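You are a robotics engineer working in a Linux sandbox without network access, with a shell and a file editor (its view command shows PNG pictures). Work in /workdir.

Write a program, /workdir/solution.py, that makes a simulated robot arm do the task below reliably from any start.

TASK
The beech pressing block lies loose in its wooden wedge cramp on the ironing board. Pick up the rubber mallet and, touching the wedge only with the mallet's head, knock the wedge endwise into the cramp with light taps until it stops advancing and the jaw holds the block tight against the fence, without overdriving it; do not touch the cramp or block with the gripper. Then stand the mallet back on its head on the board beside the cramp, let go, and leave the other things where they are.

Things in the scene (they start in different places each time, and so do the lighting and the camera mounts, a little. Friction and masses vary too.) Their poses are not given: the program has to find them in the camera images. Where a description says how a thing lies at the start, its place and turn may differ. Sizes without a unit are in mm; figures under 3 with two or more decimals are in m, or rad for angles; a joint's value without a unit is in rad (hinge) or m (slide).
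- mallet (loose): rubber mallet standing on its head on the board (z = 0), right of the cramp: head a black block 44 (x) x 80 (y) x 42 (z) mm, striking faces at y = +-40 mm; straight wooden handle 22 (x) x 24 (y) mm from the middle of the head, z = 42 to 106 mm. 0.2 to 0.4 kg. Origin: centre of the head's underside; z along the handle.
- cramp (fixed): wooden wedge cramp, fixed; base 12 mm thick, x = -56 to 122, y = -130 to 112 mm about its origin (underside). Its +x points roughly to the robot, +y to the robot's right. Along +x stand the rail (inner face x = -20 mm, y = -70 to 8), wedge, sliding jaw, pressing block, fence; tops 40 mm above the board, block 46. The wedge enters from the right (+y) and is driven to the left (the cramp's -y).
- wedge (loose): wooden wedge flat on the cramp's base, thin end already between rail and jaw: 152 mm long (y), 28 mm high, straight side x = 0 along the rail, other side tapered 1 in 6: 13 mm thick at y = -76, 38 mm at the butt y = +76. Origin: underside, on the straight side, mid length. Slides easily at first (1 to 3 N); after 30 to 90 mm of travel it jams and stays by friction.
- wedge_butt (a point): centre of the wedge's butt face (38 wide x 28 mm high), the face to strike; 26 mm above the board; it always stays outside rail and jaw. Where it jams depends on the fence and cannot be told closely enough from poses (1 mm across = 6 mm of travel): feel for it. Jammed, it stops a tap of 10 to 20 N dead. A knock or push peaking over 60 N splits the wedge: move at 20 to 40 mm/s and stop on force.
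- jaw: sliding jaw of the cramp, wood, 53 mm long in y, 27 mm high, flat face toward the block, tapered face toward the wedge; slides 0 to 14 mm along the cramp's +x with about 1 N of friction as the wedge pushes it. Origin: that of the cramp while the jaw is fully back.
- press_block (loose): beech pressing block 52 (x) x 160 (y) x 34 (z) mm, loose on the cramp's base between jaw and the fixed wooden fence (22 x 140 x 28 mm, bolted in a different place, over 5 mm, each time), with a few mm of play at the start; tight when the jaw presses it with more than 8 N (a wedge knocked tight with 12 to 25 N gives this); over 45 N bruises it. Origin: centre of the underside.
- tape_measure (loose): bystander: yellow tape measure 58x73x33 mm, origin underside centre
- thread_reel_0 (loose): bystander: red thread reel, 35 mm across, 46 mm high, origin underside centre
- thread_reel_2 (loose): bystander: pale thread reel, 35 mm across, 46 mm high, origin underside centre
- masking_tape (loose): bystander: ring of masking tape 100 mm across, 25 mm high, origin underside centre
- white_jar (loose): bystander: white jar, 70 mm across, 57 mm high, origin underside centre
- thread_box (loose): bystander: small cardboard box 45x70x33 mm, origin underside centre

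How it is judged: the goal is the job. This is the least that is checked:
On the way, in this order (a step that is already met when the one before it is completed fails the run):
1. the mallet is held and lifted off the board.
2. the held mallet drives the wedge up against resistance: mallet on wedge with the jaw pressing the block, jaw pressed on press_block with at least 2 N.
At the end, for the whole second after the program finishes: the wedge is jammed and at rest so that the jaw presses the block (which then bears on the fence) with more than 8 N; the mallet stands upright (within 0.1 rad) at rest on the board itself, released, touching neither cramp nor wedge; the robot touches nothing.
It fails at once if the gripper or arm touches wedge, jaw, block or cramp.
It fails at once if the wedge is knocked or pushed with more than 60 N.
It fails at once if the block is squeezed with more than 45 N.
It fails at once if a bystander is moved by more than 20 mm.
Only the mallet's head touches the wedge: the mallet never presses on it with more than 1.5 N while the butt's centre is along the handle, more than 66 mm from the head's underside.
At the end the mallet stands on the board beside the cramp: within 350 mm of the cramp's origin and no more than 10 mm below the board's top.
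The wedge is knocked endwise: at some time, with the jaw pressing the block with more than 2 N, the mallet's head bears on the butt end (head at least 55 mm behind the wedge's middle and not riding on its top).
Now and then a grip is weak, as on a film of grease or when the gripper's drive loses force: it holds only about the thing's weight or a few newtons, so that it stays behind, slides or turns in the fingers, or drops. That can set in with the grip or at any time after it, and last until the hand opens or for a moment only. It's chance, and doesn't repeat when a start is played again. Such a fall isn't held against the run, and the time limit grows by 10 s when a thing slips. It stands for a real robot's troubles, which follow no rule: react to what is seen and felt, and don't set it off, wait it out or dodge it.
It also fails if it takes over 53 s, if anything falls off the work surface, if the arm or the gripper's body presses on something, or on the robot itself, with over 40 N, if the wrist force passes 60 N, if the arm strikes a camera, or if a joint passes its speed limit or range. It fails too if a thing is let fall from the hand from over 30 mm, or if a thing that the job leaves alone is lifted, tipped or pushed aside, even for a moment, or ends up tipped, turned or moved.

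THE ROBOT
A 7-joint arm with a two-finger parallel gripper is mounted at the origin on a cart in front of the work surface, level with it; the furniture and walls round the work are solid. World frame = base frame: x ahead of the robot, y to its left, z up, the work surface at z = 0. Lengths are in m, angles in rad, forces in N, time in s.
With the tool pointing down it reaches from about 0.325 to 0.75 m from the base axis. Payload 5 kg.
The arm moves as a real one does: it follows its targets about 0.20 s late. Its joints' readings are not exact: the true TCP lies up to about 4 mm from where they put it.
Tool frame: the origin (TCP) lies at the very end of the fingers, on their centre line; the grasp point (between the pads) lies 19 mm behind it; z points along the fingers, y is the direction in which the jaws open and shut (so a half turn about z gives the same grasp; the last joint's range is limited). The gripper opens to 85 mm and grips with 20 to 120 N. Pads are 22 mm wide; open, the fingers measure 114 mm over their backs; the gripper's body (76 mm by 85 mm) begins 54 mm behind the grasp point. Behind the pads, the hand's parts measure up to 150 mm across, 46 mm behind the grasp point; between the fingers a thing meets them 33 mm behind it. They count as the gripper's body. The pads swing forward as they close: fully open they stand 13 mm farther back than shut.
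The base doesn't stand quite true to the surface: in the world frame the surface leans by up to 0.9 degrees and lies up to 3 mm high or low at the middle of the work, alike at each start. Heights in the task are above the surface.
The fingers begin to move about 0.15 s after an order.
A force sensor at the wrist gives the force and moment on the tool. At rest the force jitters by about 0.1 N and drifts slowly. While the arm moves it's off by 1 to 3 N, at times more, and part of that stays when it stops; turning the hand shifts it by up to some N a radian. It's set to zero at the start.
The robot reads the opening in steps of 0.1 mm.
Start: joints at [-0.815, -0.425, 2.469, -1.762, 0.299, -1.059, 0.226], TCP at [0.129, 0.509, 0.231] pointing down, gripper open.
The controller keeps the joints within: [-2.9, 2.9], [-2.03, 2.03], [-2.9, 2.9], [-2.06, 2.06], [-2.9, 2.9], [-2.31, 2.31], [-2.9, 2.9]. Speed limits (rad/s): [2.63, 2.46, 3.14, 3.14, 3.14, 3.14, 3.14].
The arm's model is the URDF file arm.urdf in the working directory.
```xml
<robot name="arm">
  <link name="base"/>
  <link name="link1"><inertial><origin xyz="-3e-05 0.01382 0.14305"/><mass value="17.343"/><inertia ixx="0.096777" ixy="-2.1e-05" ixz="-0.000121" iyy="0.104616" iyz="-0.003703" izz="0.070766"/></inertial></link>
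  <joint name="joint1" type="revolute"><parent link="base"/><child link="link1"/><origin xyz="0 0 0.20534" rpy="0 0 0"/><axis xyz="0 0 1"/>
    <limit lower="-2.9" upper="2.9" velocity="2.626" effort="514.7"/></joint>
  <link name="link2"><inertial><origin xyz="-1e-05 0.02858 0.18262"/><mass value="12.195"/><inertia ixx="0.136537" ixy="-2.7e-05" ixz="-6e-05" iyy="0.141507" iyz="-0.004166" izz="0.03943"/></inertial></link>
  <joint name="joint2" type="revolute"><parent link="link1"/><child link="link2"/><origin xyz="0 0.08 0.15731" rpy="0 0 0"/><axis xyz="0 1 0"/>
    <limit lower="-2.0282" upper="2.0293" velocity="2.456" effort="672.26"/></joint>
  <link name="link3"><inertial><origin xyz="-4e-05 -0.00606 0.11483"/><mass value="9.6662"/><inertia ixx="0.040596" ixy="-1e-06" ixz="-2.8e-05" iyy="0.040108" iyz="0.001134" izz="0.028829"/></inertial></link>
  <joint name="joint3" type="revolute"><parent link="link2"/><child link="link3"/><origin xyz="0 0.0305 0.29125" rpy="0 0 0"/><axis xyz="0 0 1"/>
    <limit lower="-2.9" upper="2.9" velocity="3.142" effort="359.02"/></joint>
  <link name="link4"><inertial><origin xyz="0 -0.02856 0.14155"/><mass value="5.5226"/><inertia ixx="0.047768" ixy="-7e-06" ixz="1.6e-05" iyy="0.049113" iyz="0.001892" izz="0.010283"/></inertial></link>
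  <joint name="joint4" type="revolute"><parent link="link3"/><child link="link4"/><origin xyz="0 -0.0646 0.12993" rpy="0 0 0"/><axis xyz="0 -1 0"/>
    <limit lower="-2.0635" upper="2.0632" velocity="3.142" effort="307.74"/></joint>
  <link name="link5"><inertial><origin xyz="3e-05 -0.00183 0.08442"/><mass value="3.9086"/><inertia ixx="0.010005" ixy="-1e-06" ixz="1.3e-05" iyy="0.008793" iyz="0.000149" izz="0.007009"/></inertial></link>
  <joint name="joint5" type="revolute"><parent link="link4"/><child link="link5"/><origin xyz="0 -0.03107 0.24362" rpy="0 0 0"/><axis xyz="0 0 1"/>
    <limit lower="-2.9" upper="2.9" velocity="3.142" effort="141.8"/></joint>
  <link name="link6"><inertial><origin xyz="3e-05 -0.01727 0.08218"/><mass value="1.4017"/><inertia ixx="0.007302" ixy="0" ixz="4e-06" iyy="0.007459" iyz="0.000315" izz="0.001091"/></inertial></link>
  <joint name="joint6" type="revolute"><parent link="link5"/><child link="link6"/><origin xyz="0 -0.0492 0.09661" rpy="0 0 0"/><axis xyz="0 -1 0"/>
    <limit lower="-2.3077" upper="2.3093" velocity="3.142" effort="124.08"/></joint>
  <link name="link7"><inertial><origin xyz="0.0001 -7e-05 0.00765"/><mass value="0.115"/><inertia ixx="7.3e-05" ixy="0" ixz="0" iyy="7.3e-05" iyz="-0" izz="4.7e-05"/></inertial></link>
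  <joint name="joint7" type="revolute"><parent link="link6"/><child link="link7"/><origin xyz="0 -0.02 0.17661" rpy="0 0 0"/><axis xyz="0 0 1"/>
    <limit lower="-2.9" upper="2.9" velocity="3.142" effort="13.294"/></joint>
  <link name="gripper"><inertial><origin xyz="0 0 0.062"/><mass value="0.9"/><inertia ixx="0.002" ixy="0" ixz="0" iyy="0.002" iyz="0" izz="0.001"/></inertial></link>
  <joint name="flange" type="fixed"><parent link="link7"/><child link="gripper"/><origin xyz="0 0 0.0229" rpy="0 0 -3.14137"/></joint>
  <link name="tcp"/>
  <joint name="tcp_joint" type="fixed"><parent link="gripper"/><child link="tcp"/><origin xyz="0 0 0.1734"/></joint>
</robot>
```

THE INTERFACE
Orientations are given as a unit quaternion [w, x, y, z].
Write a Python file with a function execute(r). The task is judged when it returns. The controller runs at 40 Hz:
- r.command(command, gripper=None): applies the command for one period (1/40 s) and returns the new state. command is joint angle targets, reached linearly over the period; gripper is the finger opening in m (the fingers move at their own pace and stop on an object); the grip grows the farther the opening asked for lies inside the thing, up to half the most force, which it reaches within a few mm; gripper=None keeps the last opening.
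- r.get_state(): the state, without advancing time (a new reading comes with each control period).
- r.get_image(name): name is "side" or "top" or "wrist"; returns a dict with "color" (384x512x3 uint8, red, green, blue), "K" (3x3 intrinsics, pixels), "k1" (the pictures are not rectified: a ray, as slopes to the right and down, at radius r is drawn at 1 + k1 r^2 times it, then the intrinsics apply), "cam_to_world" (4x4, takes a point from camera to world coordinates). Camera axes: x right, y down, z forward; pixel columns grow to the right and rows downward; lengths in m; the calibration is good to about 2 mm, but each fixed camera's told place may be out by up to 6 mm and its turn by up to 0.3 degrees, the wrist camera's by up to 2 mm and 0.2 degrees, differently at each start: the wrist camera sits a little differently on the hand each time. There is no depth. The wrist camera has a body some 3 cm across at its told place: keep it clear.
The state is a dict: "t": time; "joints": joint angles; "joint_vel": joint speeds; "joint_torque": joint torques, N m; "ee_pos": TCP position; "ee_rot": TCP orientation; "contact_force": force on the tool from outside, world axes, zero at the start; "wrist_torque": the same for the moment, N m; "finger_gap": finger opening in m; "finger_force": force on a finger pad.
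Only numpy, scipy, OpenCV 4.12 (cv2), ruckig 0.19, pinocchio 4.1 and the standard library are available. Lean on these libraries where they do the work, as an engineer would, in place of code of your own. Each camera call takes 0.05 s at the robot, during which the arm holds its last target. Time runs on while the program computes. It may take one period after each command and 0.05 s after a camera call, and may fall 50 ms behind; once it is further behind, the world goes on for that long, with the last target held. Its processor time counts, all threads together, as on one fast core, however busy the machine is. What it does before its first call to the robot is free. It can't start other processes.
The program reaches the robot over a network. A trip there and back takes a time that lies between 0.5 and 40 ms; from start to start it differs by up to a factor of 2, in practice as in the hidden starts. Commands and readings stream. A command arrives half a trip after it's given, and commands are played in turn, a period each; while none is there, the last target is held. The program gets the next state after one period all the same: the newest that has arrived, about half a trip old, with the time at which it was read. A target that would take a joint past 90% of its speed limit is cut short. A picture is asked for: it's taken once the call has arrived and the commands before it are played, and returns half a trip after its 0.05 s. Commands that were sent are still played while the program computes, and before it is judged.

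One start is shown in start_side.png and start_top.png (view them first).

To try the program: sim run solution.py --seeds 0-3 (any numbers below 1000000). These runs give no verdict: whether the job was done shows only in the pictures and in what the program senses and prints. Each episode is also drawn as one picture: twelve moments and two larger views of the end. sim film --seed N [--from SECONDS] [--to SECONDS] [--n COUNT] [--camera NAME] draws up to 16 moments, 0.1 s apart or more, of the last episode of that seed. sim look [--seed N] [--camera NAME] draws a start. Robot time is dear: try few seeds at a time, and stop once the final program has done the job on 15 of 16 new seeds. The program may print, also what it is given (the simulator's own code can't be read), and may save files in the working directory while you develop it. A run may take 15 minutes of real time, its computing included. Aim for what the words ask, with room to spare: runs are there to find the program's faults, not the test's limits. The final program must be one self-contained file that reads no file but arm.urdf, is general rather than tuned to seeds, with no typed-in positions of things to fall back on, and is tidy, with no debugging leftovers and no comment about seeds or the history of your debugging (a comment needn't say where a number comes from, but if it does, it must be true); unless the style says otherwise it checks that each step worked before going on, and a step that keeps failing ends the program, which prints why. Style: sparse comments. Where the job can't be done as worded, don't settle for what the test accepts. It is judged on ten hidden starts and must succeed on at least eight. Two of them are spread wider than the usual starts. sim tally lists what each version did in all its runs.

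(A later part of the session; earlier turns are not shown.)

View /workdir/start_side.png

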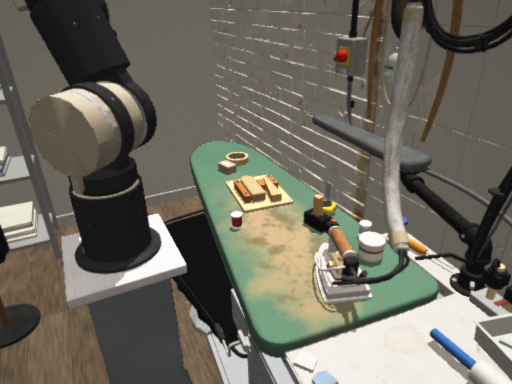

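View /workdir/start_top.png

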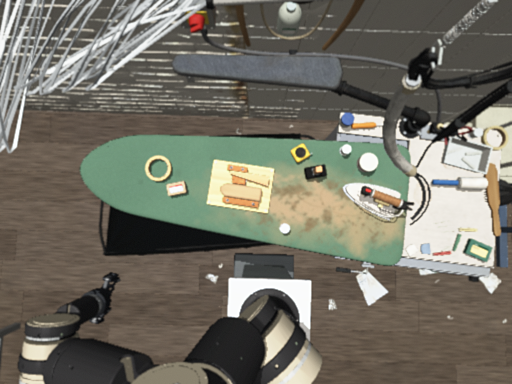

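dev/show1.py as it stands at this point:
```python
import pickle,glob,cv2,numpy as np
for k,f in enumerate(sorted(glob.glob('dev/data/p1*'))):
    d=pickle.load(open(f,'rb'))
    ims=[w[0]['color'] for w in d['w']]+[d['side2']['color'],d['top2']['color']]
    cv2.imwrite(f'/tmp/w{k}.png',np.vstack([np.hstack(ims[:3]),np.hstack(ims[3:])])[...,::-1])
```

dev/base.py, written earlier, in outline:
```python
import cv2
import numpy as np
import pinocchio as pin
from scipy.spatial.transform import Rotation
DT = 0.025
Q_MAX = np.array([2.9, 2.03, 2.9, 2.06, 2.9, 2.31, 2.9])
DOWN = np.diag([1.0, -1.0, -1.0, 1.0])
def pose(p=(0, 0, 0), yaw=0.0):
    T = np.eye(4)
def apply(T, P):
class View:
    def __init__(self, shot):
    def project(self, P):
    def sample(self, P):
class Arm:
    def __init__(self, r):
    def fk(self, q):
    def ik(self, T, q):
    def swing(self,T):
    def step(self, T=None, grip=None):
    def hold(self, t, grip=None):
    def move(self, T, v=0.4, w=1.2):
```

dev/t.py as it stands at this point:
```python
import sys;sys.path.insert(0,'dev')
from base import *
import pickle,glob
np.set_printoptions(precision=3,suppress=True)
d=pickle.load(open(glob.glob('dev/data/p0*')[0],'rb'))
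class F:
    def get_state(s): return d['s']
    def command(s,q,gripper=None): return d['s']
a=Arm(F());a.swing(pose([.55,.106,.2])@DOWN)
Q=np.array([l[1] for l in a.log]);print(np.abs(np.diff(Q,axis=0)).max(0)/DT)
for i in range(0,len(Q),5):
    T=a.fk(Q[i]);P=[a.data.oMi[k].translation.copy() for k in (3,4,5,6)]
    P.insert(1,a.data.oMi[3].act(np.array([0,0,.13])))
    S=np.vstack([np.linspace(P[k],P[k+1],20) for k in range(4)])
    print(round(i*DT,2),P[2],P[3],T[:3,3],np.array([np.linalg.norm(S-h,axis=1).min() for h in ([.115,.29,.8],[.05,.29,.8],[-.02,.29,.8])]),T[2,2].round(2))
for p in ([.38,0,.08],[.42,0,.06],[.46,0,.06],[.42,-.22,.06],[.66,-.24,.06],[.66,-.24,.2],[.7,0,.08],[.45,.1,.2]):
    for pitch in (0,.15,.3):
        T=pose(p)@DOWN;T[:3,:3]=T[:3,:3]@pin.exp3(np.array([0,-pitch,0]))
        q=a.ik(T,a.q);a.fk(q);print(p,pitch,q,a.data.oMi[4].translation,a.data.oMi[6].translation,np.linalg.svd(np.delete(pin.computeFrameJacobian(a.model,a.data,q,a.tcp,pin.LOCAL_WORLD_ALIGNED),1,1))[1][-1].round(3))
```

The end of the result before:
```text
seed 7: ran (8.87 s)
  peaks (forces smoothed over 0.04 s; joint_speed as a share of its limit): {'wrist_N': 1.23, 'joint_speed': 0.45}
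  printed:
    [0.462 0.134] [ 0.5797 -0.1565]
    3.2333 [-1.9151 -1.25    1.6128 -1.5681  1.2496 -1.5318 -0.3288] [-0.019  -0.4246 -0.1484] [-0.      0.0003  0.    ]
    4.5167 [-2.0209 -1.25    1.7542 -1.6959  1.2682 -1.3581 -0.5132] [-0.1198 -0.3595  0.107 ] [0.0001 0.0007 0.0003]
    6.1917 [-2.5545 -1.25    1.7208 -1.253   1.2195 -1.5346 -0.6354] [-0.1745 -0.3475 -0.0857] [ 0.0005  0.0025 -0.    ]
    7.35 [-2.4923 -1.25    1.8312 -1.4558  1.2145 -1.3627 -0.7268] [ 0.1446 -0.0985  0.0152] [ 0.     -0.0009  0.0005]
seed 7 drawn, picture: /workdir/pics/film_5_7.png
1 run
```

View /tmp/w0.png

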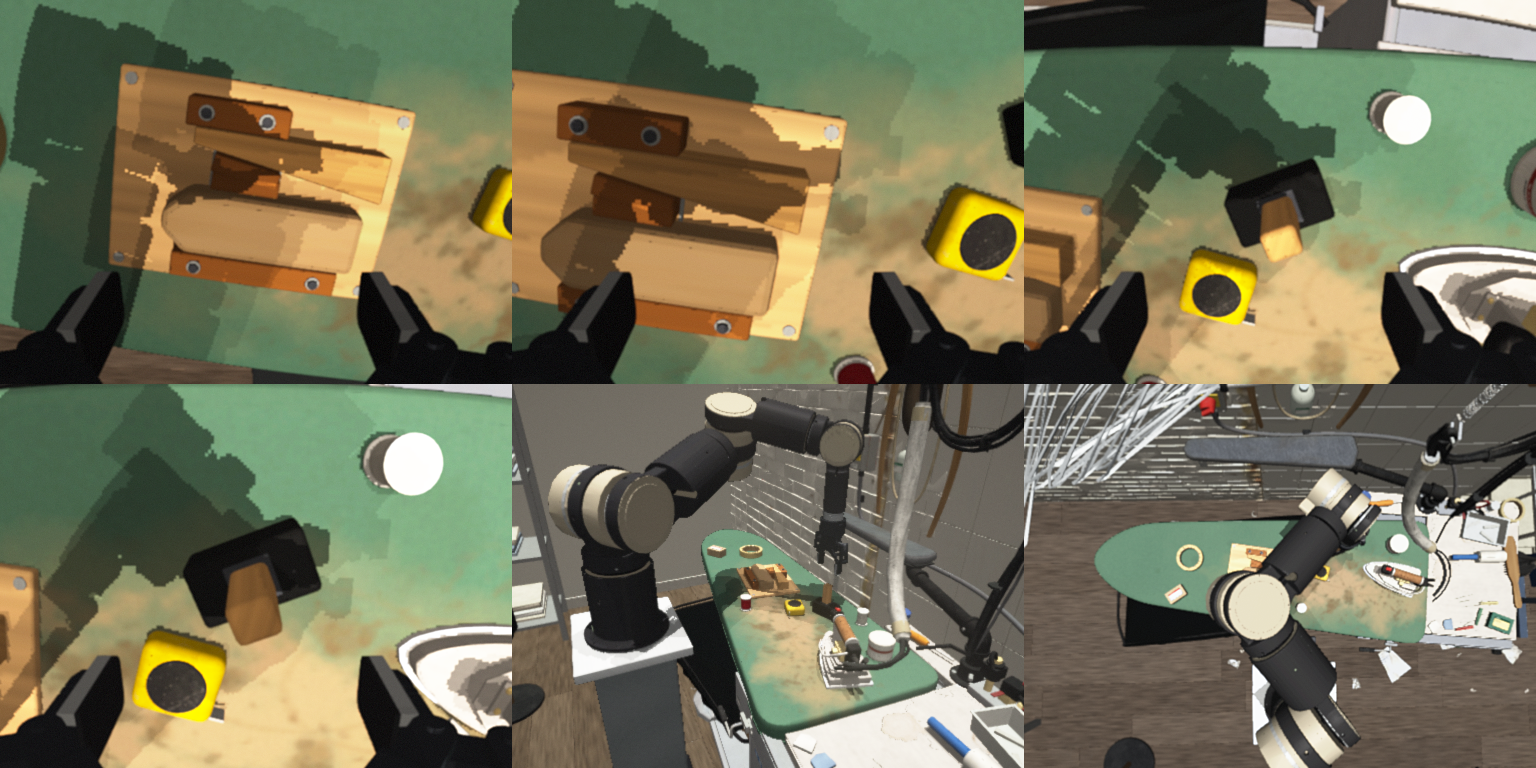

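```bash
cd /workdir; sim run dev/p1.py --seeds 20,11 | grep -v '^    [0-9]'; python3 dev/show1.py; python3 - <<'E'
import pickle,glob,cv2,numpy as np
d=pickle.load(open(sorted(glob.glob('dev/data/p1*'))[0],'rb'))
cv2.imwrite('/tmp/a.png',cv2.resize(d['w'][1][0]['color'][...,::-1],None,fx=3,fy=3,interpolation=cv2.INTER_CUBIC))
cv2.imwrite('/tmp/b.png',np.vstack([cv2.imread(f'/tmp/w{k}.png')[:384] for k in (1,2)]+[np.hstack([cv2.imread(f'/tmp/w{k}.png')[384:,:512] for k in (1,2,0)])]))
E
```

View /tmp/a.png

View /tmp/b.png

```text
seed 20: ran (8.67 s)
  peaks (forces smoothed over 0.04 s; joint_speed as a share of its limit): {'wrist_N': 1.34, 'joint_speed': 0.49}
  printed:
    [0.509 0.106] [ 0.5325 -0.1445]
seed 11: ran (9.05 s)
  peaks (forces smoothed over 0.04 s; joint_speed as a share of its limit): {'wrist_N': 1.23, 'joint_speed': 0.45}
  printed:
    [0.492 0.164] [ 0.5531 -0.1792]
seed 11 drawn, picture: /workdir/pics/film_7_11.png
seed 20 drawn, picture: /workdir/pics/film_7_20.png
2 run
```

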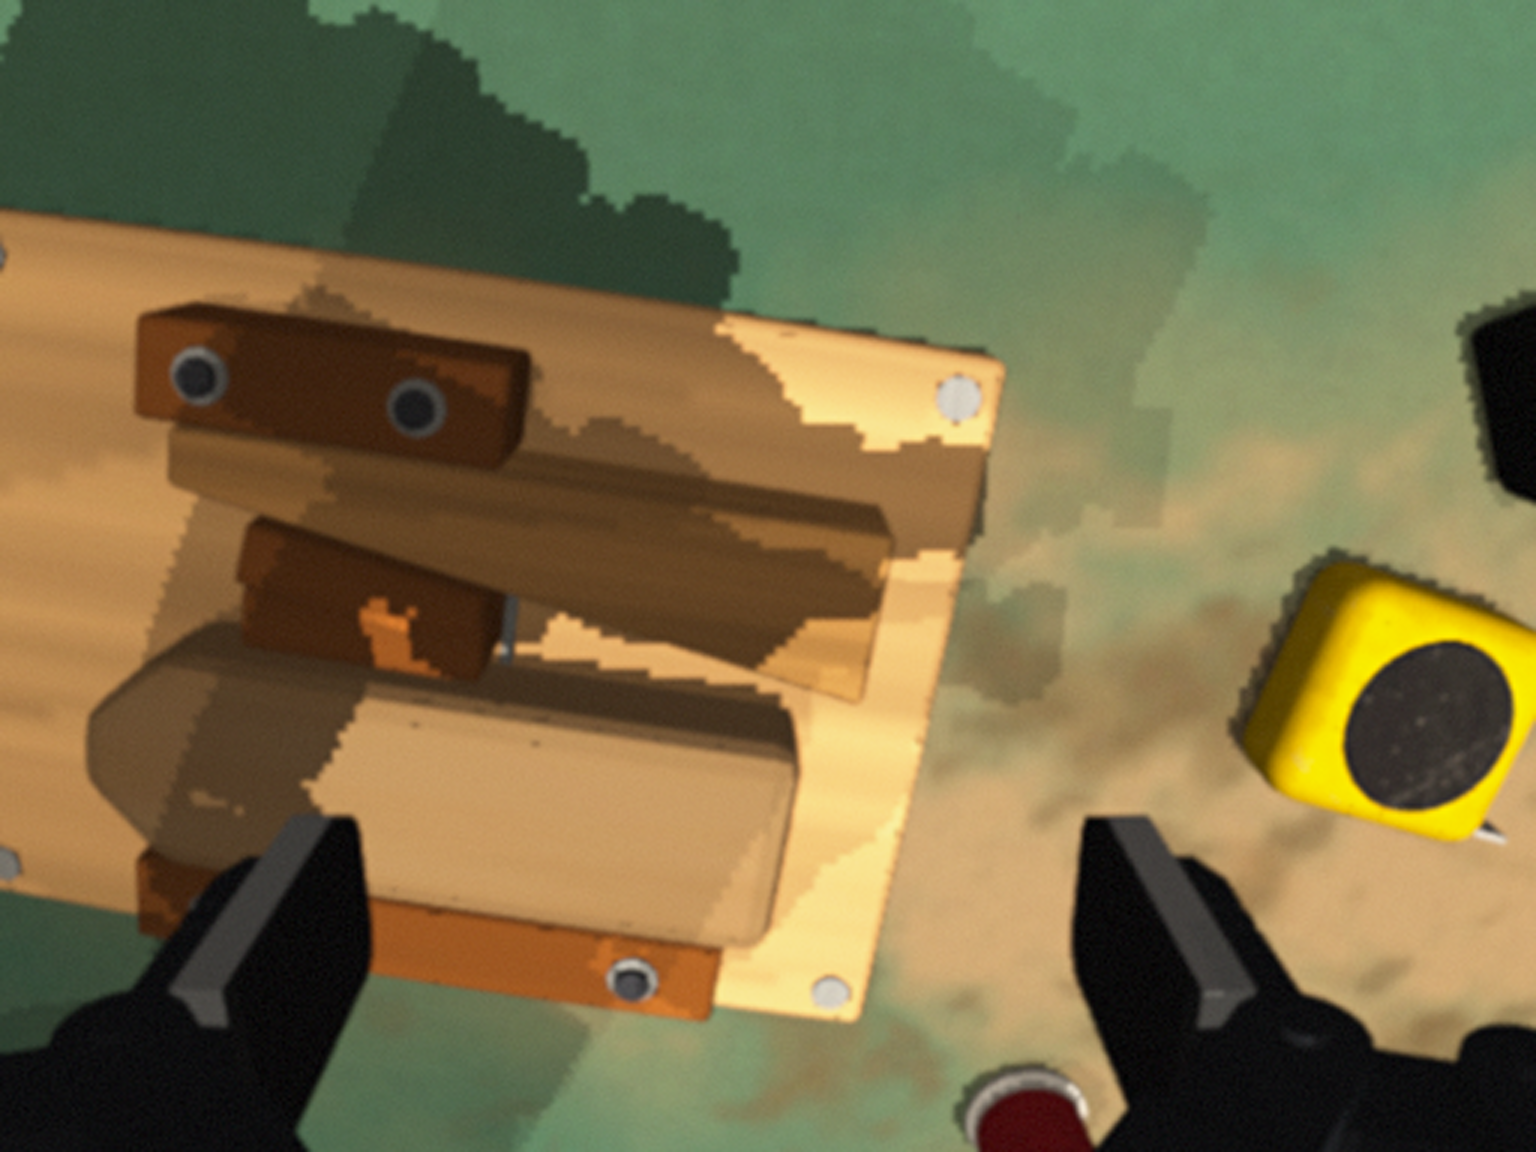

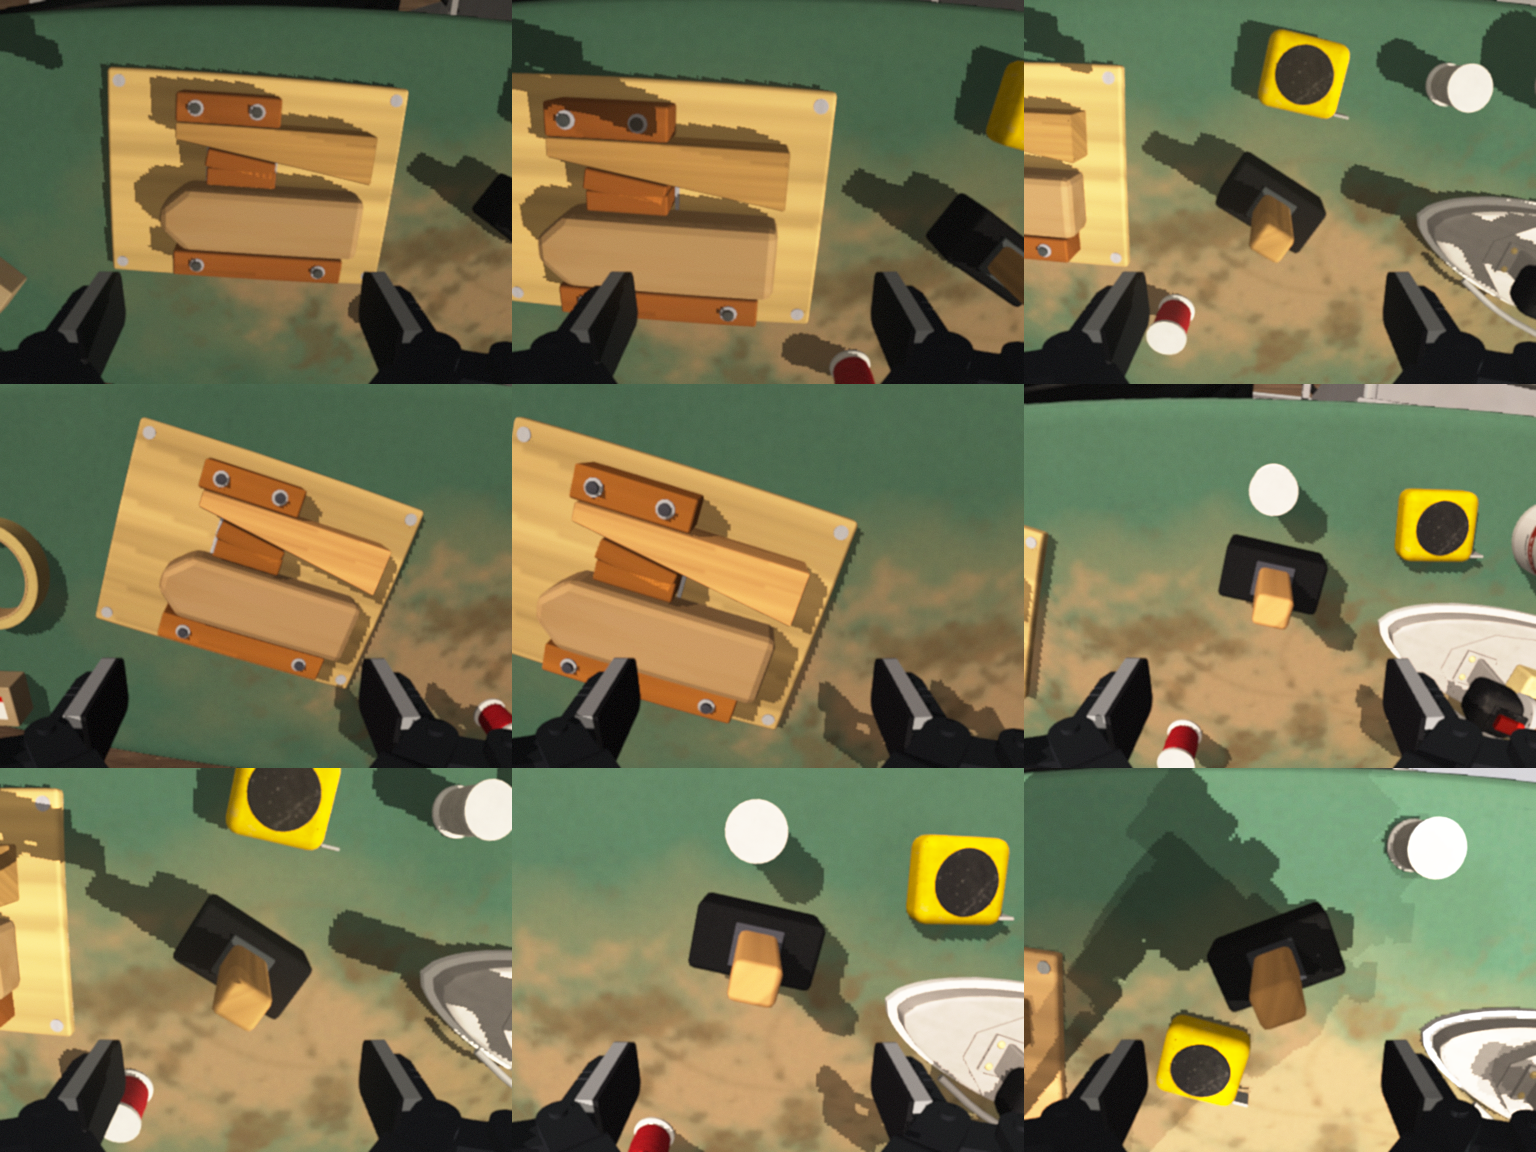

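```bash
cd /workdir; cat > dev/m.py <<'E'
import sys;sys.path.insert(0,'dev')
from base import *
import pickle,glob
from scipy.optimize import least_squares
np.set_printoptions(precision=2,suppress=True,linewidth=160)
def blobs(v):
    f=v.rgb.astype('f4')+4;b=cv2.GaussianBlur(np.log(f[...,2]/f[...,0]),(0,0),.7)
    n,l,st,c=cv2.connectedComponentsWithStats((b>-.3).astype('u1'))
    ok=(st[:,4]>25)&(st[:,4]<500)&(st[:,4]>.6*st[:,2]*st[:,3])
    return c[ok],st[ok,4],b
out=[]
for f in sorted(glob.glob('dev/data/p1*')):
    d=pickle.load(open(f,'rb'));V=[View(w[0]) for w in d['w']]
    print(V[0].K.ravel()[[0,2,5]],V[0].k1)
    row=[]
    for v in V[:3]:
        c,a,b=blobs(v);print(np.c_[c,a].round(1).tolist())
        im=cv2.cvtColor(np.clip((b+1.3)*150,0,255).astype('u1'),cv2.COLOR_GRAY2BGR)
        for p in c: cv2.circle(im,tuple(np.round(p).astype(int)),12,(0,0,255))
        row.append(im)
    out.append(np.hstack(row))
cv2.imwrite('/tmp/a.png',np.vstack(out))
E
python3 dev/m.py
```

View /tmp/a.png

```text
[413.53 249.11 195.29] -0.12619060743168636
[[130.9, 77.3, 100.0], [206.3, 112.5, 173.0], [266.8, 122.1, 182.0], [403.2, 122.2, 101.0], [508.6, 216.6, 160.0], [118.0, 256.6, 63.0], [193.0, 266.5, 119.0], [311.3, 283.2, 110.0]]
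[[66.1, 124.7, 245.0], [138.5, 135.5, 262.0], [319.2, 132.5, 161.0], [496.7, 278.0, 29.0], [2.1, 287.8, 48.0], [210.4, 325.9, 155.0], [276.3, 330.7, 96.0]]
[[509.8, 196.9, 100.0], [62.4, 210.0, 70.0], [225.2, 320.0, 89.0]]
[413.53 249.11 195.29] -0.12619060743168636
[[118.4, 79.9, 108.0], [396.1, 100.5, 104.0], [195.1, 107.4, 179.0], [256.7, 111.7, 179.0], [122.3, 260.5, 72.0], [196.5, 264.4, 112.0], [317.1, 271.8, 112.0]]
[[308.6, 106.1, 165.0], [52.7, 119.2, 261.0], [125.1, 123.0, 255.0], [164.7, 197.0, 71.0], [508.7, 213.3, 87.0], [4.9, 291.9, 93.0], [215.8, 313.1, 164.0], [284.6, 314.0, 101.0]]
[[83.8, 77.6, 120.0], [133.1, 165.9, 128.0], [20.0, 250.0, 113.0], [91.4, 257.5, 80.0], [2.4, 300.6, 113.0], [47.9, 300.9, 41.0]]
[413.53 249.11 195.29] -0.12619060743168636
[[148.8, 48.3, 115.0], [220.8, 94.3, 178.0], [279.5, 113.3, 171.0], [410.4, 135.1, 95.0], [106.5, 227.8, 78.0], [182.6, 247.0, 120.0], [298.0, 280.2, 113.0], [340.2, 295.3, 65.0], [2.6, 327.6, 93.0]]
[[11.3, 50.0, 155.0], [81.1, 102.8, 260.0], [152.7, 124.8, 269.0], [328.6, 148.4, 152.0], [56.2, 281.5, 159.0], [193.9, 321.9, 157.0], [255.6, 335.4, 92.0]]
[[6.5, 158.0, 88.0], [510.2, 169.3, 63.0]]
```

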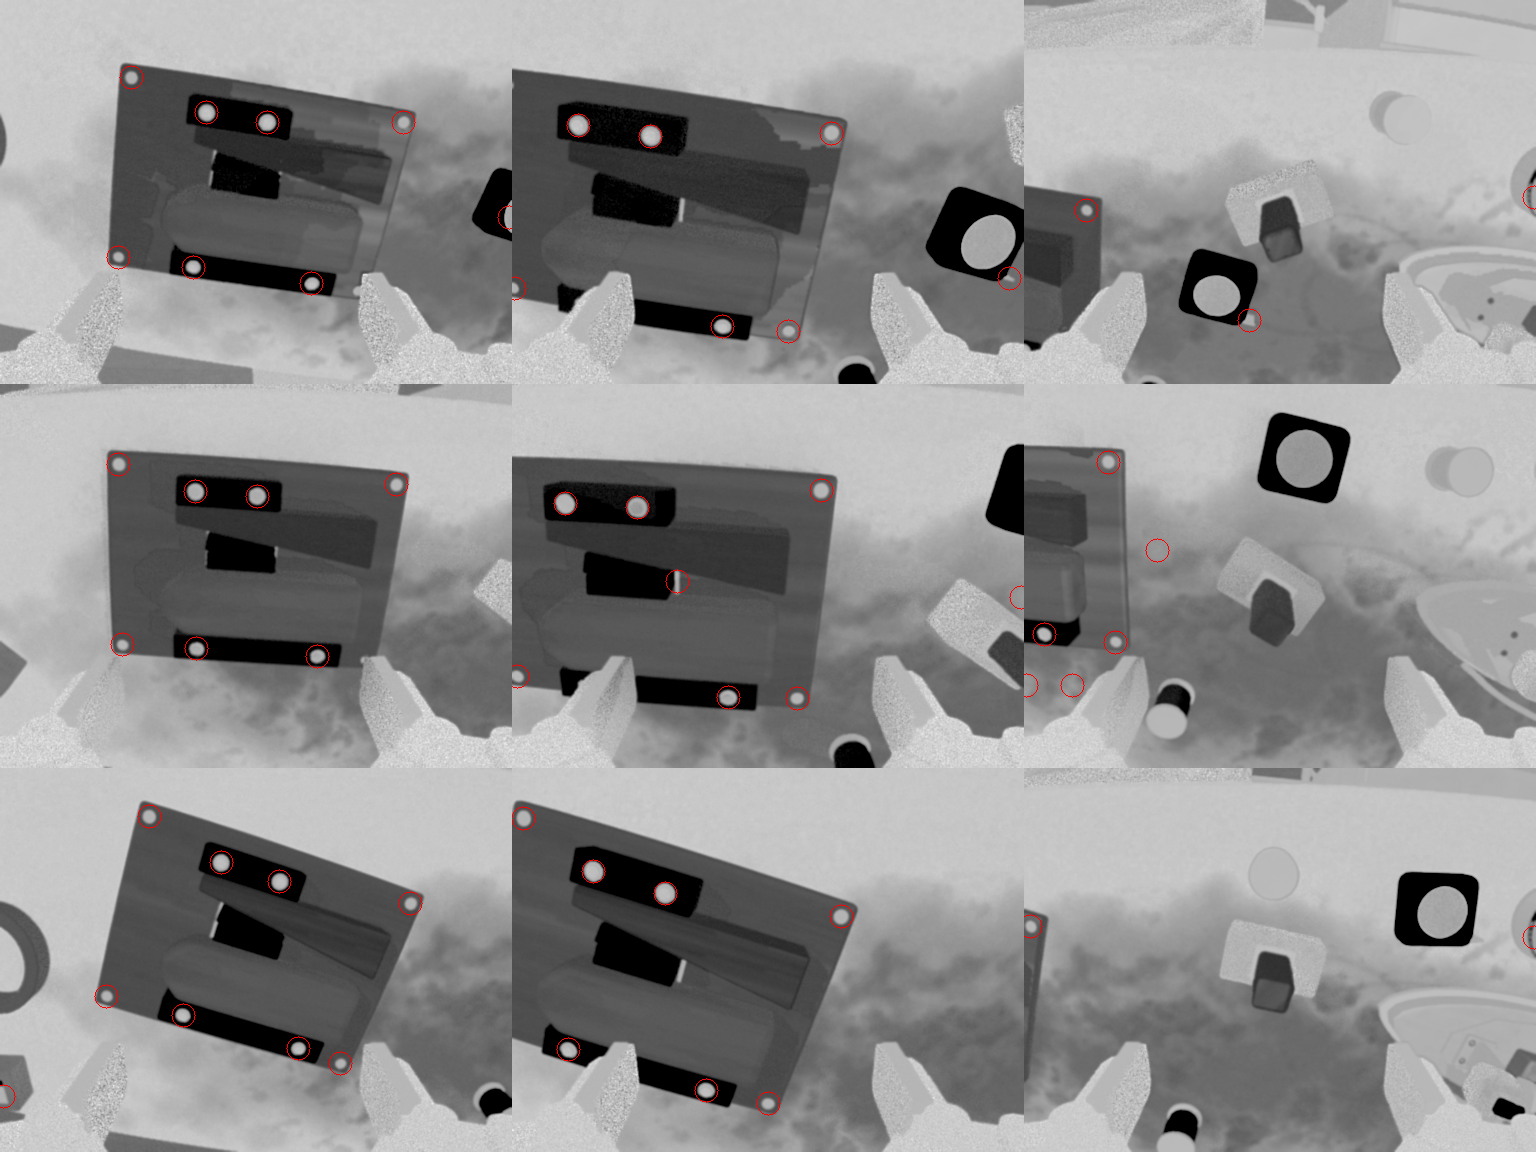

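```bash
cd /workdir; cat > dev/m2.py <<'E'
exec(open('dev/m.py').read().split('out=[]')[0])
obs={ (0,0):{0:(130.9,77.3),1:(403.2,122.2),2:(118,256.6),4:(206.3,112.5),5:(266.8,122.1),6:(193,266.5),7:(311.3,283.2)},
(0,1):{1:(319.2,132.5),3:(276.3,330.7),4:(66.1,124.7),5:(138.5,135.5),7:(210.4,325.9)},
(1,0):{0:(118.4,79.9),1:(396.1,100.5),2:(122.3,260.5),4:(195.1,107.4),5:(256.7,111.7),6:(196.5,264.4),7:(317.1,271.8)},
(1,1):{1:(308.6,106.1),2:(4.9,291.9),3:(284.6,314),4:(52.7,119.2),5:(125.1,123),7:(215.8,313.1)},
(1,2):{1:(83.8,77.6),3:(91.4,257.5),7:(20,250)},
(2,0):{0:(148.8,48.3),1:(410.4,135.1),2:(106.5,227.8),3:(340.2,295.3),4:(220.8,94.3),5:(279.5,113.3),6:(182.6,247),7:(298,280.2)},
(2,1):{0:(11.3,50),1:(328.6,148.4),3:(255.6,335.4),4:(81.1,102.8),5:(152.7,124.8),6:(56.2,281.5),7:(193.9,321.9)}}
D=[pickle.load(open(f,'rb')) for f in sorted(glob.glob('dev/data/p1*'))]
V={k:View(D[k[0]]['w'][k[1]][0]) for k in obs}
def P(x):
    T=pose(x[:3]*1e-3,np.pi+x[5]);T[:3,:3]=Rotation.from_rotvec([x[3],x[4],0]).as_matrix()@T[:3,:3];return T
def pts(g,s):
    d,z,rx,r1,r2,rz,f1,f2=g[:8];fx=g[8+s]
    return np.array([[-56+d,-130+d,12.3],[-56+d,112-d,12.3],[122-d,-130+d,12.3],[122-d,112-d,12.3],[rx,r1,rz],[rx,r2,rz],[fx,f1,rz],[fx,f2,rz]])*1e-3
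for inset in (8,9,10):
    def res(x):
        g=x[18:].copy();g[0]=inset;r=[]
        for k,o in obs.items():
            r.append((V[k].project(apply(P(x[6*k[0]:6*k[0]+6]),pts(g,k[0])[list(o)]))-np.array(list(o.values()))).ravel())
        return np.concatenate(r)
    x0=np.r_[[500,130,0,0,0,0]*3,9,0,-30,-55,-7,41,-55,50,100,100,100]
    s=least_squares(res,x0);print(inset,np.sqrt((s.fun**2).mean()),s.x[18:]);y=s.x[:18].reshape(3,6).copy();y[:,3:]*=57.3;print(y)
    if inset==9: X=s.x
out=[]
for s in range(3):
  row=[]
  for z in (.012,.04):
    gx,gy=np.meshgrid(np.arange(-.07,.135,.0005),np.arange(-.14,.22,.0005),indexing='ij')
    im=V[(s,0)].sample(apply(P(X[6*s:6*s+6]),np.stack([gx,gy,gx*0+z],-1)))[...,::-1].copy()
    px=lambda x,y:(int(round((y+140)*2)),int(round((x+70)*2)))
    if z<.02: cv2.rectangle(im,px(-56,-130),px(122,112),(255,0,0))
    else:
        for x in range(-60,130,20):
            for y in range(-120,220,20): cv2.circle(im,px(x,y),1,(255,0,0) if x and y else (0,0,255),-1)
    row.append(im)
  out.append(np.hstack(row))
cv2.imwrite('/tmp/a.png',np.vstack(out))
E
python3 dev/m2.py
```

View /tmp/a.png

```text
8 0.9413240649732366 [-18889.08  11189.98    -33.84    -52.96     -7.91     45.9     -48.69     51.45     93.13     92.97     92.5 ]
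[[535.25 114.52  -7.14  -1.26  -0.6   -8.83]
 [591.01  91.69  -4.58  -0.57  -0.79  -3.91]
 [571.68 140.45  -7.27  -1.36  -0.65 -17.52]]
9 0.6444487521179908 [ -5034.2  -19275.43    -32.46    -53.77     -8.77     43.31    -49.2      50.72     94.14     94.17     93.44]
[[536.32 113.99  -4.25  -0.69  -0.34  -8.9 ]
 [591.9   91.02  -2.38  -0.3   -0.43  -3.91]
 [572.49 139.83  -4.73  -0.78  -0.37 -17.61]]
10 0.40831931211751044 [10547.73  2084.66   -31.11   -54.52    -9.58    40.72   -49.68    50.02    95.1     95.33    94.34]
[[537.38 113.46  -1.35  -0.12  -0.08  -8.97]
 [592.79  90.36  -0.19  -0.02  -0.07  -3.92]
 [573.31 139.21  -2.2   -0.21  -0.07 -17.71]]
```

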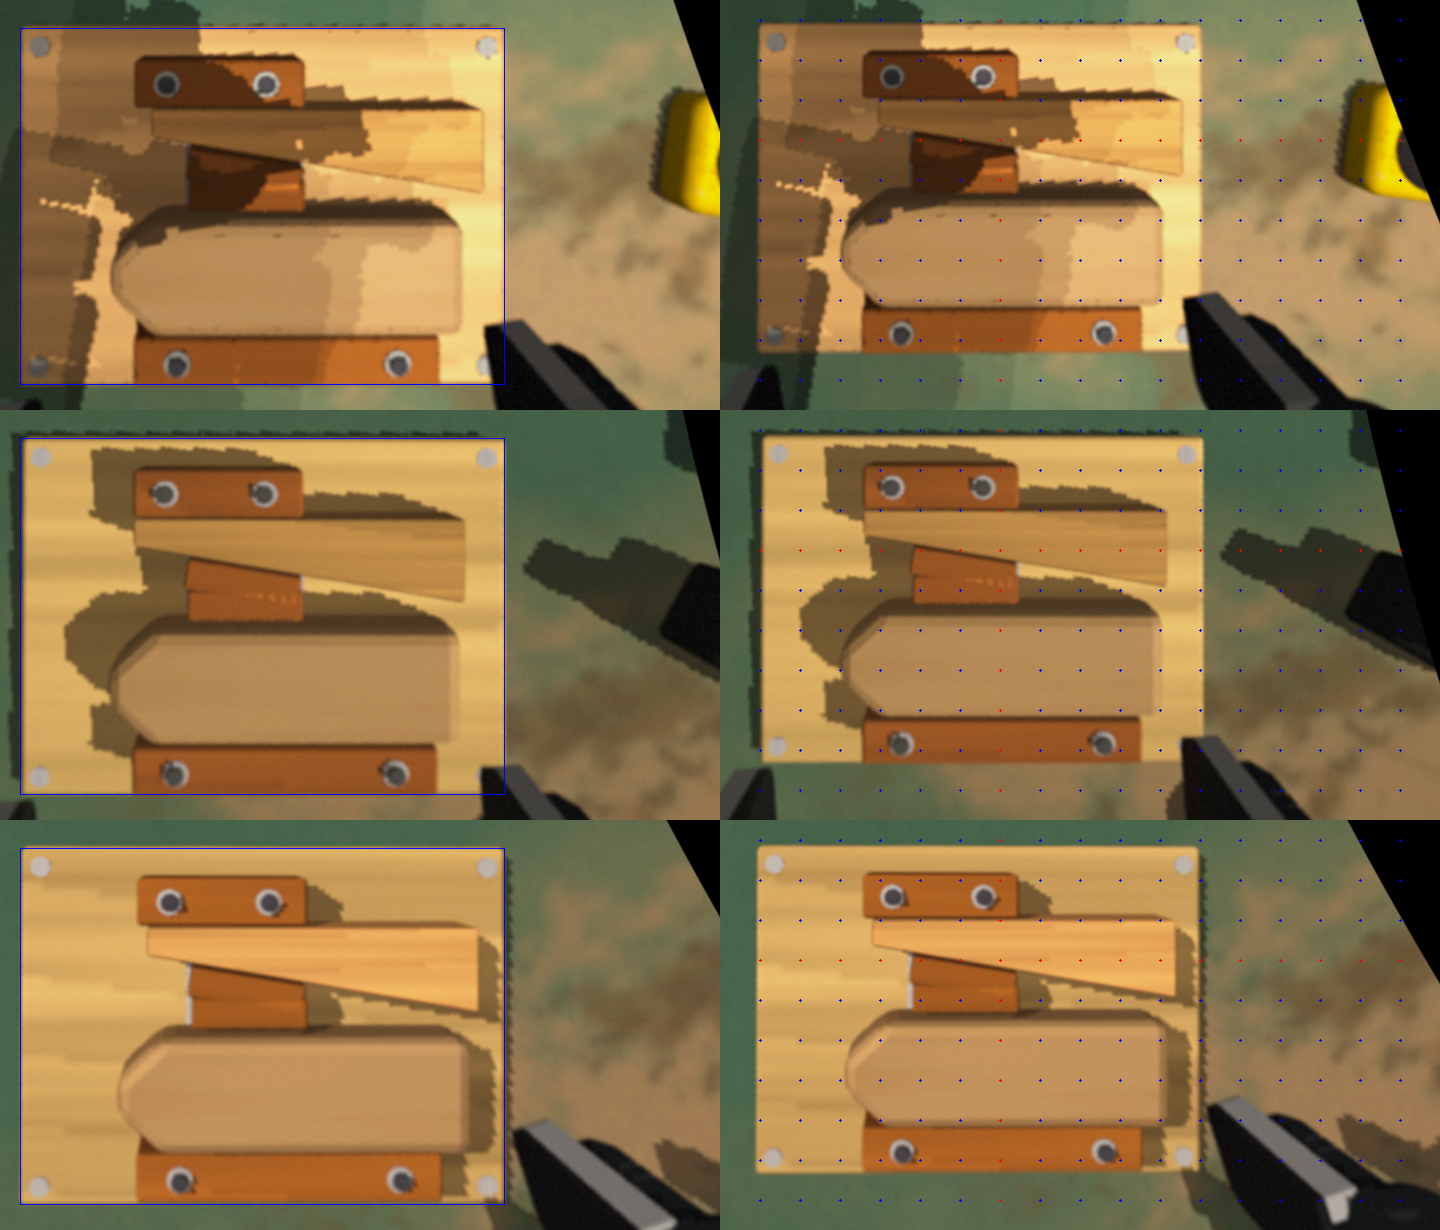

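```bash
cd /workdir; cat > dev/vis.py <<'E'
import itertools

import cv2
import numpy as np
import pinocchio as pin
from scipy.optimize import least_squares

MM = 1e-3


class Failure(Exception):
    pass


def frame(p=(0, 0, 0), rot=(0, 0, 0)):
    T = np.eye(4)
    T[:3, :3] = pin.exp3(np.array(rot, float))
    T[:3, 3] = p
    return T


def flat(x, y, z, yaw=0.0):
    return frame((x, y, z), (0, 0, yaw))


def apply(T, points):
    return np.asarray(points, float) @ T[:3, :3].T + T[:3, 3]


def yaw_of(T):
    return np.arctan2(T[1, 0], T[0, 0])


def box(xs, ys, zs, chamfer=0.0):
    corners = np.array(list(itertools.product(xs, ys, zs)), float)
    inward = -chamfer * np.sign(corners - corners.mean(0))
    return MM * np.unique(np.vstack([corners + inward * (1 - e) for e in np.eye(3)]), axis=0)


HEAD = box((-22, 22), (-40, 40), (0, 42), 2)
HANDLE = box((-11, 11), (-12, 12), (42, 106), 2)
BASE = box((-56, 122), (-130, 112), (0, 12))
GREEN, ORANGE = (100, 145, 105), (215, 120, 60)
MALLET_LOOK = [(HEAD, (15, 15, 15)), (HANDLE, (200, 160, 110))]
CRAMP_LOOK = [(BASE, (250, 225, 155)), (box((-42, -20), (-70, 8), (12, 40)), ORANGE),
              (box((3, 30), (-45, 8), (12, 39)), ORANGE), (box((84, 106), (-70, 70), (12, 40)), ORANGE),
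              (box((32, 84), (-75, 80), (12, 46)), (230, 190, 135))]
# Screw heads in the cramp's frame; the last two move with the fence.
SCREWS = MM * np.array([[-46, -120, 12.3], [-46, 102, 12.3], [112, -120, 12.3], [112, 102, 12.3],
                        [-31, -54.6, 41], [-31, -9.6, 41], [95, -50, 41], [95, 50, 41]])


class View:
    def __init__(self, shot):
        self.K, self.k1, self.T = shot["K"], shot["k1"], shot["cam_to_world"]
        self.rgb = shot["color"].astype(np.float32)
        log = np.log(self.rgb + 6)
        self.light = log[..., 1]
        self.blueness = cv2.GaussianBlur(log[..., 2] - log[..., 0], (0, 0), 0.7)

    def project(self, points):
        p = (points - self.T[:3, 3]) @ self.T[:3, :3]
        x = p[..., :2] / p[..., 2:]
        x = x * (1 + self.k1 * np.minimum((x * x).sum(-1, keepdims=True), 1.5))
        return x * np.diag(self.K)[:2] + self.K[:2, 2]

    def drop(self, points, z):
        eye = self.T[:3, 3]
        return (eye + (points - eye) * (z - eye[2]) / (points[:, 2:] - eye[2]))[:, :2]


def sample(image, pixels):
    return cv2.remap(image, pixels.astype(np.float32), None, cv2.INTER_LINEAR, borderMode=cv2.BORDER_REPLICATE)


def grid(centre, half, step, z):
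    axes = [c + step * np.arange(-round(h / step), round(h / step) + 1) for c, h in zip(centre, half)]
    return np.stack(np.broadcast_arrays(axes[0][:, None], axes[1], z), -1)


def fill(image, polygon, value):
    hull = cv2.convexHull(np.round(16 * polygon[:, ::-1]).astype(np.int32))
    return cv2.fillConvexPoly(image, hull, value, cv2.LINE_8, 4)


def match(view, look, cells, yaws, allowed=True):
    step, z = cells[1, 0, 0] - cells[0, 0, 0], cells[0, 0, 2]
    middle = cells.mean((0, 1))
    picture = np.sqrt(sample(view.rgb, view.project(cells)))
    rim = 0.014
    n = int((np.linalg.norm(look[0][0][:, :2], axis=1).max() + 2 * rim) / step)
    picture = cv2.copyMakeBorder(picture, n, n, n, n, cv2.BORDER_REPLICATE)
    best, best_yaw = np.full(cells.shape[:2], -1.0), np.zeros(cells.shape[:2])
    for yaw in yaws:
        template = np.full((2 * n + 1, 2 * n + 1, 3), GREEN, np.float32)
        mask = np.zeros(template.shape[:2], np.uint8)
        for solid, colour in look:
            outline = (view.drop(apply(flat(*middle[:2], 0, yaw), solid), z) - middle[:2]) / step + n
            fill(template, outline, colour)
            fill(mask, outline, 1)
        mask = cv2.dilate(mask, np.ones((2 * round(rim / step) + 1,) * 2))
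        x, y, w, h = cv2.boundingRect(mask)
        score = cv2.matchTemplate(picture, np.sqrt(template[y:y + h, x:x + w]), cv2.TM_CCOEFF_NORMED)
        score = np.where(allowed, score[y:y + best.shape[0], x:x + best.shape[1]], -1)
        best_yaw[score > best] = yaw
        best = np.maximum(best, score)
    return best, best_yaw
E
cat > dev/t.py <<'E'
import sys,time;sys.path.insert(0,'dev')
from vis import *
import pickle,glob
cv2.setNumThreads(1)
np.set_printoptions(precision=3,suppress=True)
d=pickle.load(open(glob.glob('dev/data/p0*')[0],'rb'))
out=[]
for i in [1,2,3,4,5,6]+list(range(9,33)):
    t=dict(d['top']);t['color']=cv2.imread(f'pics/look_{i}.png')[...,::-1].copy();v=View(t)
    t0=time.process_time()
    cells=grid((.52,.05),(.24,.45),.005,.02)
    s,y=match(v,CRAMP_LOOK,cells,np.pi+np.arange(-.8,.81,.08));k=np.unravel_index(s.argmax(),s.shape);C=flat(*cells[k][:2],0,y[k]);sc=s[k]
    t1=time.process_time()
    im=sample(v.rgb,v.project(cells));green=((im[...,1]>1.1*im[...,0])&(im[...,1]>1.1*im[...,2])&(im[...,1]>40)).astype('u1')
    green=cv2.morphologyEx(green,cv2.MORPH_OPEN,np.ones((3,3)))
    hull=cv2.fillConvexPoly(np.zeros_like(green),cv2.convexHull(cv2.findNonZero(green)),1)
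    s,y=match(v,MALLET_LOOK,cells,np.arange(-1.5,1.6,.2),cv2.erode(hull,np.ones((7,7)))>0);k=np.unravel_index(s.argmax(),s.shape);M=flat(*cells[k][:2],0,y[k]);sm=s[k]
    s[np.linalg.norm(cells-cells[k],axis=-1)<.05]=-1;k=np.unravel_index(s.argmax(),s.shape)
    print(i,C[:2,3],round(yaw_of(C)%(2*np.pi)-np.pi,2),round(sc,2),M[:2,3],round(yaw_of(M),2),round(sm,2),'2nd',round(s[k],2),cells[k][:2],round(t1-t0,2),round(time.process_time()-t1,2))
    im=cv2.resize(t['color'][...,::-1],None,fx=2,fy=2)
    for T,S in ((C,BASE),(M,HEAD)): cv2.polylines(im,[cv2.convexHull((v.project(apply(T,S))*2+.5).astype('i4'))],1,(0,0,255))
    out.append(im[260:460,360:680])
cv2.imwrite('/tmp/a.png',np.vstack([np.hstack(out[i:i+5]) for i in range(0,30,5)]))
E
python3 dev/t.py
```

View /tmp/a.png

```text
1 [0.515 0.115] 0.24 0.86 [ 0.53  -0.165] -0.1 0.71 2nd 0.45 [ 0.48 -0.38] 0.09 0.05
2 [0.585 0.125] -0.16 0.75 [ 0.6  -0.08] -0.3 0.8 2nd 0.42 [ 0.38 -0.18] 0.09 0.05
3 [0.51  0.115] -0.0 0.78 [ 0.455 -0.105] -0.3 0.74 2nd 0.46 [ 0.48  -0.055] 0.09 0.05
4 [0.515 0.195] -0.16 0.81 [ 0.47 -0.05] 0.3 0.79 2nd 0.43 [ 0.345 -0.175] 0.09 0.05
5 [0.535 0.195] -0.0 0.76 [ 0.535 -0.145] -0.3 0.68 2nd 0.43 [ 0.365 -0.175] 0.09 0.05
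6 [0.505 0.09 ] -0.08 0.73 [ 0.495 -0.105] 0.1 0.73 2nd 0.41 [ 0.485 -0.055] 0.09 0.05
9 [0.53 0.13] -0.16 0.84 [ 0.575 -0.15 ] 0.5 0.67 2nd 0.44 [ 0.485 -0.065] 0.09 0.05
10 [0.54 0.13] 0.16 0.76 [ 0.48  -0.115] 0.1 0.69 2nd 0.45 [ 0.505 -0.36 ] 0.09 0.05
11 [0.585 0.1  ] 0.16 0.71 [ 0.455 -0.1  ] 0.5 0.76 2nd 0.41 [ 0.36 -0.19] 0.09 0.05
12 [0.535 0.17 ] -0.16 0.82 [ 0.515 -0.035] 0.7 0.76 2nd 0.41 [ 0.375 -0.16 ] 0.09 0.05
13 [0.535 0.13 ] -0.32 0.74 [ 0.515 -0.195] -0.3 0.66 2nd 0.42 [ 0.48  -0.235] 0.09 0.05
14 [0.525 0.195] -0.08 0.79 [ 0.47  -0.045] -0.1 0.77 2nd 0.43 [ 0.455 -0.1  ] 0.09 0.05
15 [0.585 0.095] -0.24 0.83 [ 0.51 -0.19] -0.1 0.72 2nd 0.42 [ 0.505 -0.13 ] 0.09 0.05
16 [0.485 0.155] 0.32 0.85 [ 0.465 -0.18 ] -0.3 0.67 2nd 0.45 [ 0.5  -0.37] 0.09 0.05
17 [0.54 0.19] -0.08 0.79 [ 0.51  -0.175] 0.5 0.64 2nd 0.43 [ 0.57 -0.4 ] 0.09 0.05
18 [0.56 0.09] -0.24 0.76 [ 0.525 -0.125] -0.1 0.72 2nd 0.42 [ 0.37  -0.185] 0.09 0.05
19 [0.57 0.1 ] -0.16 0.81 [ 0.525 -0.09 ] -0.3 0.76 2nd 0.4 [ 0.38 -0.19] 0.09 0.05
20 [0.58 0.18] -0.08 0.79 [ 0.505 -0.145] -0.1 0.72 2nd 0.45 [ 0.495 -0.09 ] 0.09 0.05
21 [0.525 0.11 ] -0.4 0.81 [ 0.53  -0.135] 0.5 0.71 2nd 0.41 [ 0.495 -0.08 ] 0.09 0.05
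22 [0.575 0.1  ] -0.08 0.69 [ 0.515 -0.135] -0.5 0.61 2nd 0.49 [ 0.54  -0.085] 0.09 0.05
23 [0.54 0.12] -0.24 0.79 [ 0.515 -0.11 ] -0.3 0.68 2nd 0.42 [ 0.34 -0.16] 0.09 0.05
24 [0.555 0.16 ] 0.16 0.74 [ 0.535 -0.105] 0.5 0.74 2nd 0.41 [0.495 0.095] 0.09 0.05
25 [0.515 0.18 ] -0.16 0.78 [ 0.5   -0.045] 0.3 0.76 2nd 0.43 [ 0.49  -0.095] 0.09 0.05
26 [0.555 0.075] -0.08 0.71 [ 0.43  -0.125] -0.1 0.72 2nd 0.46 [ 0.56 -0.4 ] 0.09 0.05
27 [0.57 0.05] -0.24 0.72 [ 0.515 -0.135] 0.1 0.65 2nd 0.44 [ 0.525 -0.4  ] 0.09 0.05
28 [0.52 0.16] 0.16 0.82 [ 0.51  -0.055] 0.5 0.78 2nd 0.48 [0.465 0.1  ] 0.09 0.05
29 [0.555 0.18 ] -0.0 0.76 [ 0.55  -0.075] -0.1 0.71 2nd 0.41 [ 0.37 -0.16] 0.09 0.05
30 [0.54  0.145] -0.32 0.83 [ 0.495 -0.105] -0.3 0.7 2nd 0.45 [ 0.455 -0.32 ] 0.09 0.05
31 [0.54  0.115] -0.24 0.81 [ 0.565 -0.085] 0.9 0.76 2nd 0.42 [ 0.345 -0.18 ] 0.09 0.05
32 [0.525 0.065] -0.08 0.7 [ 0.51 -0.13] 0.3 0.63 2nd 0.41 [ 0.37 -0.18] 0.09 0.05
```

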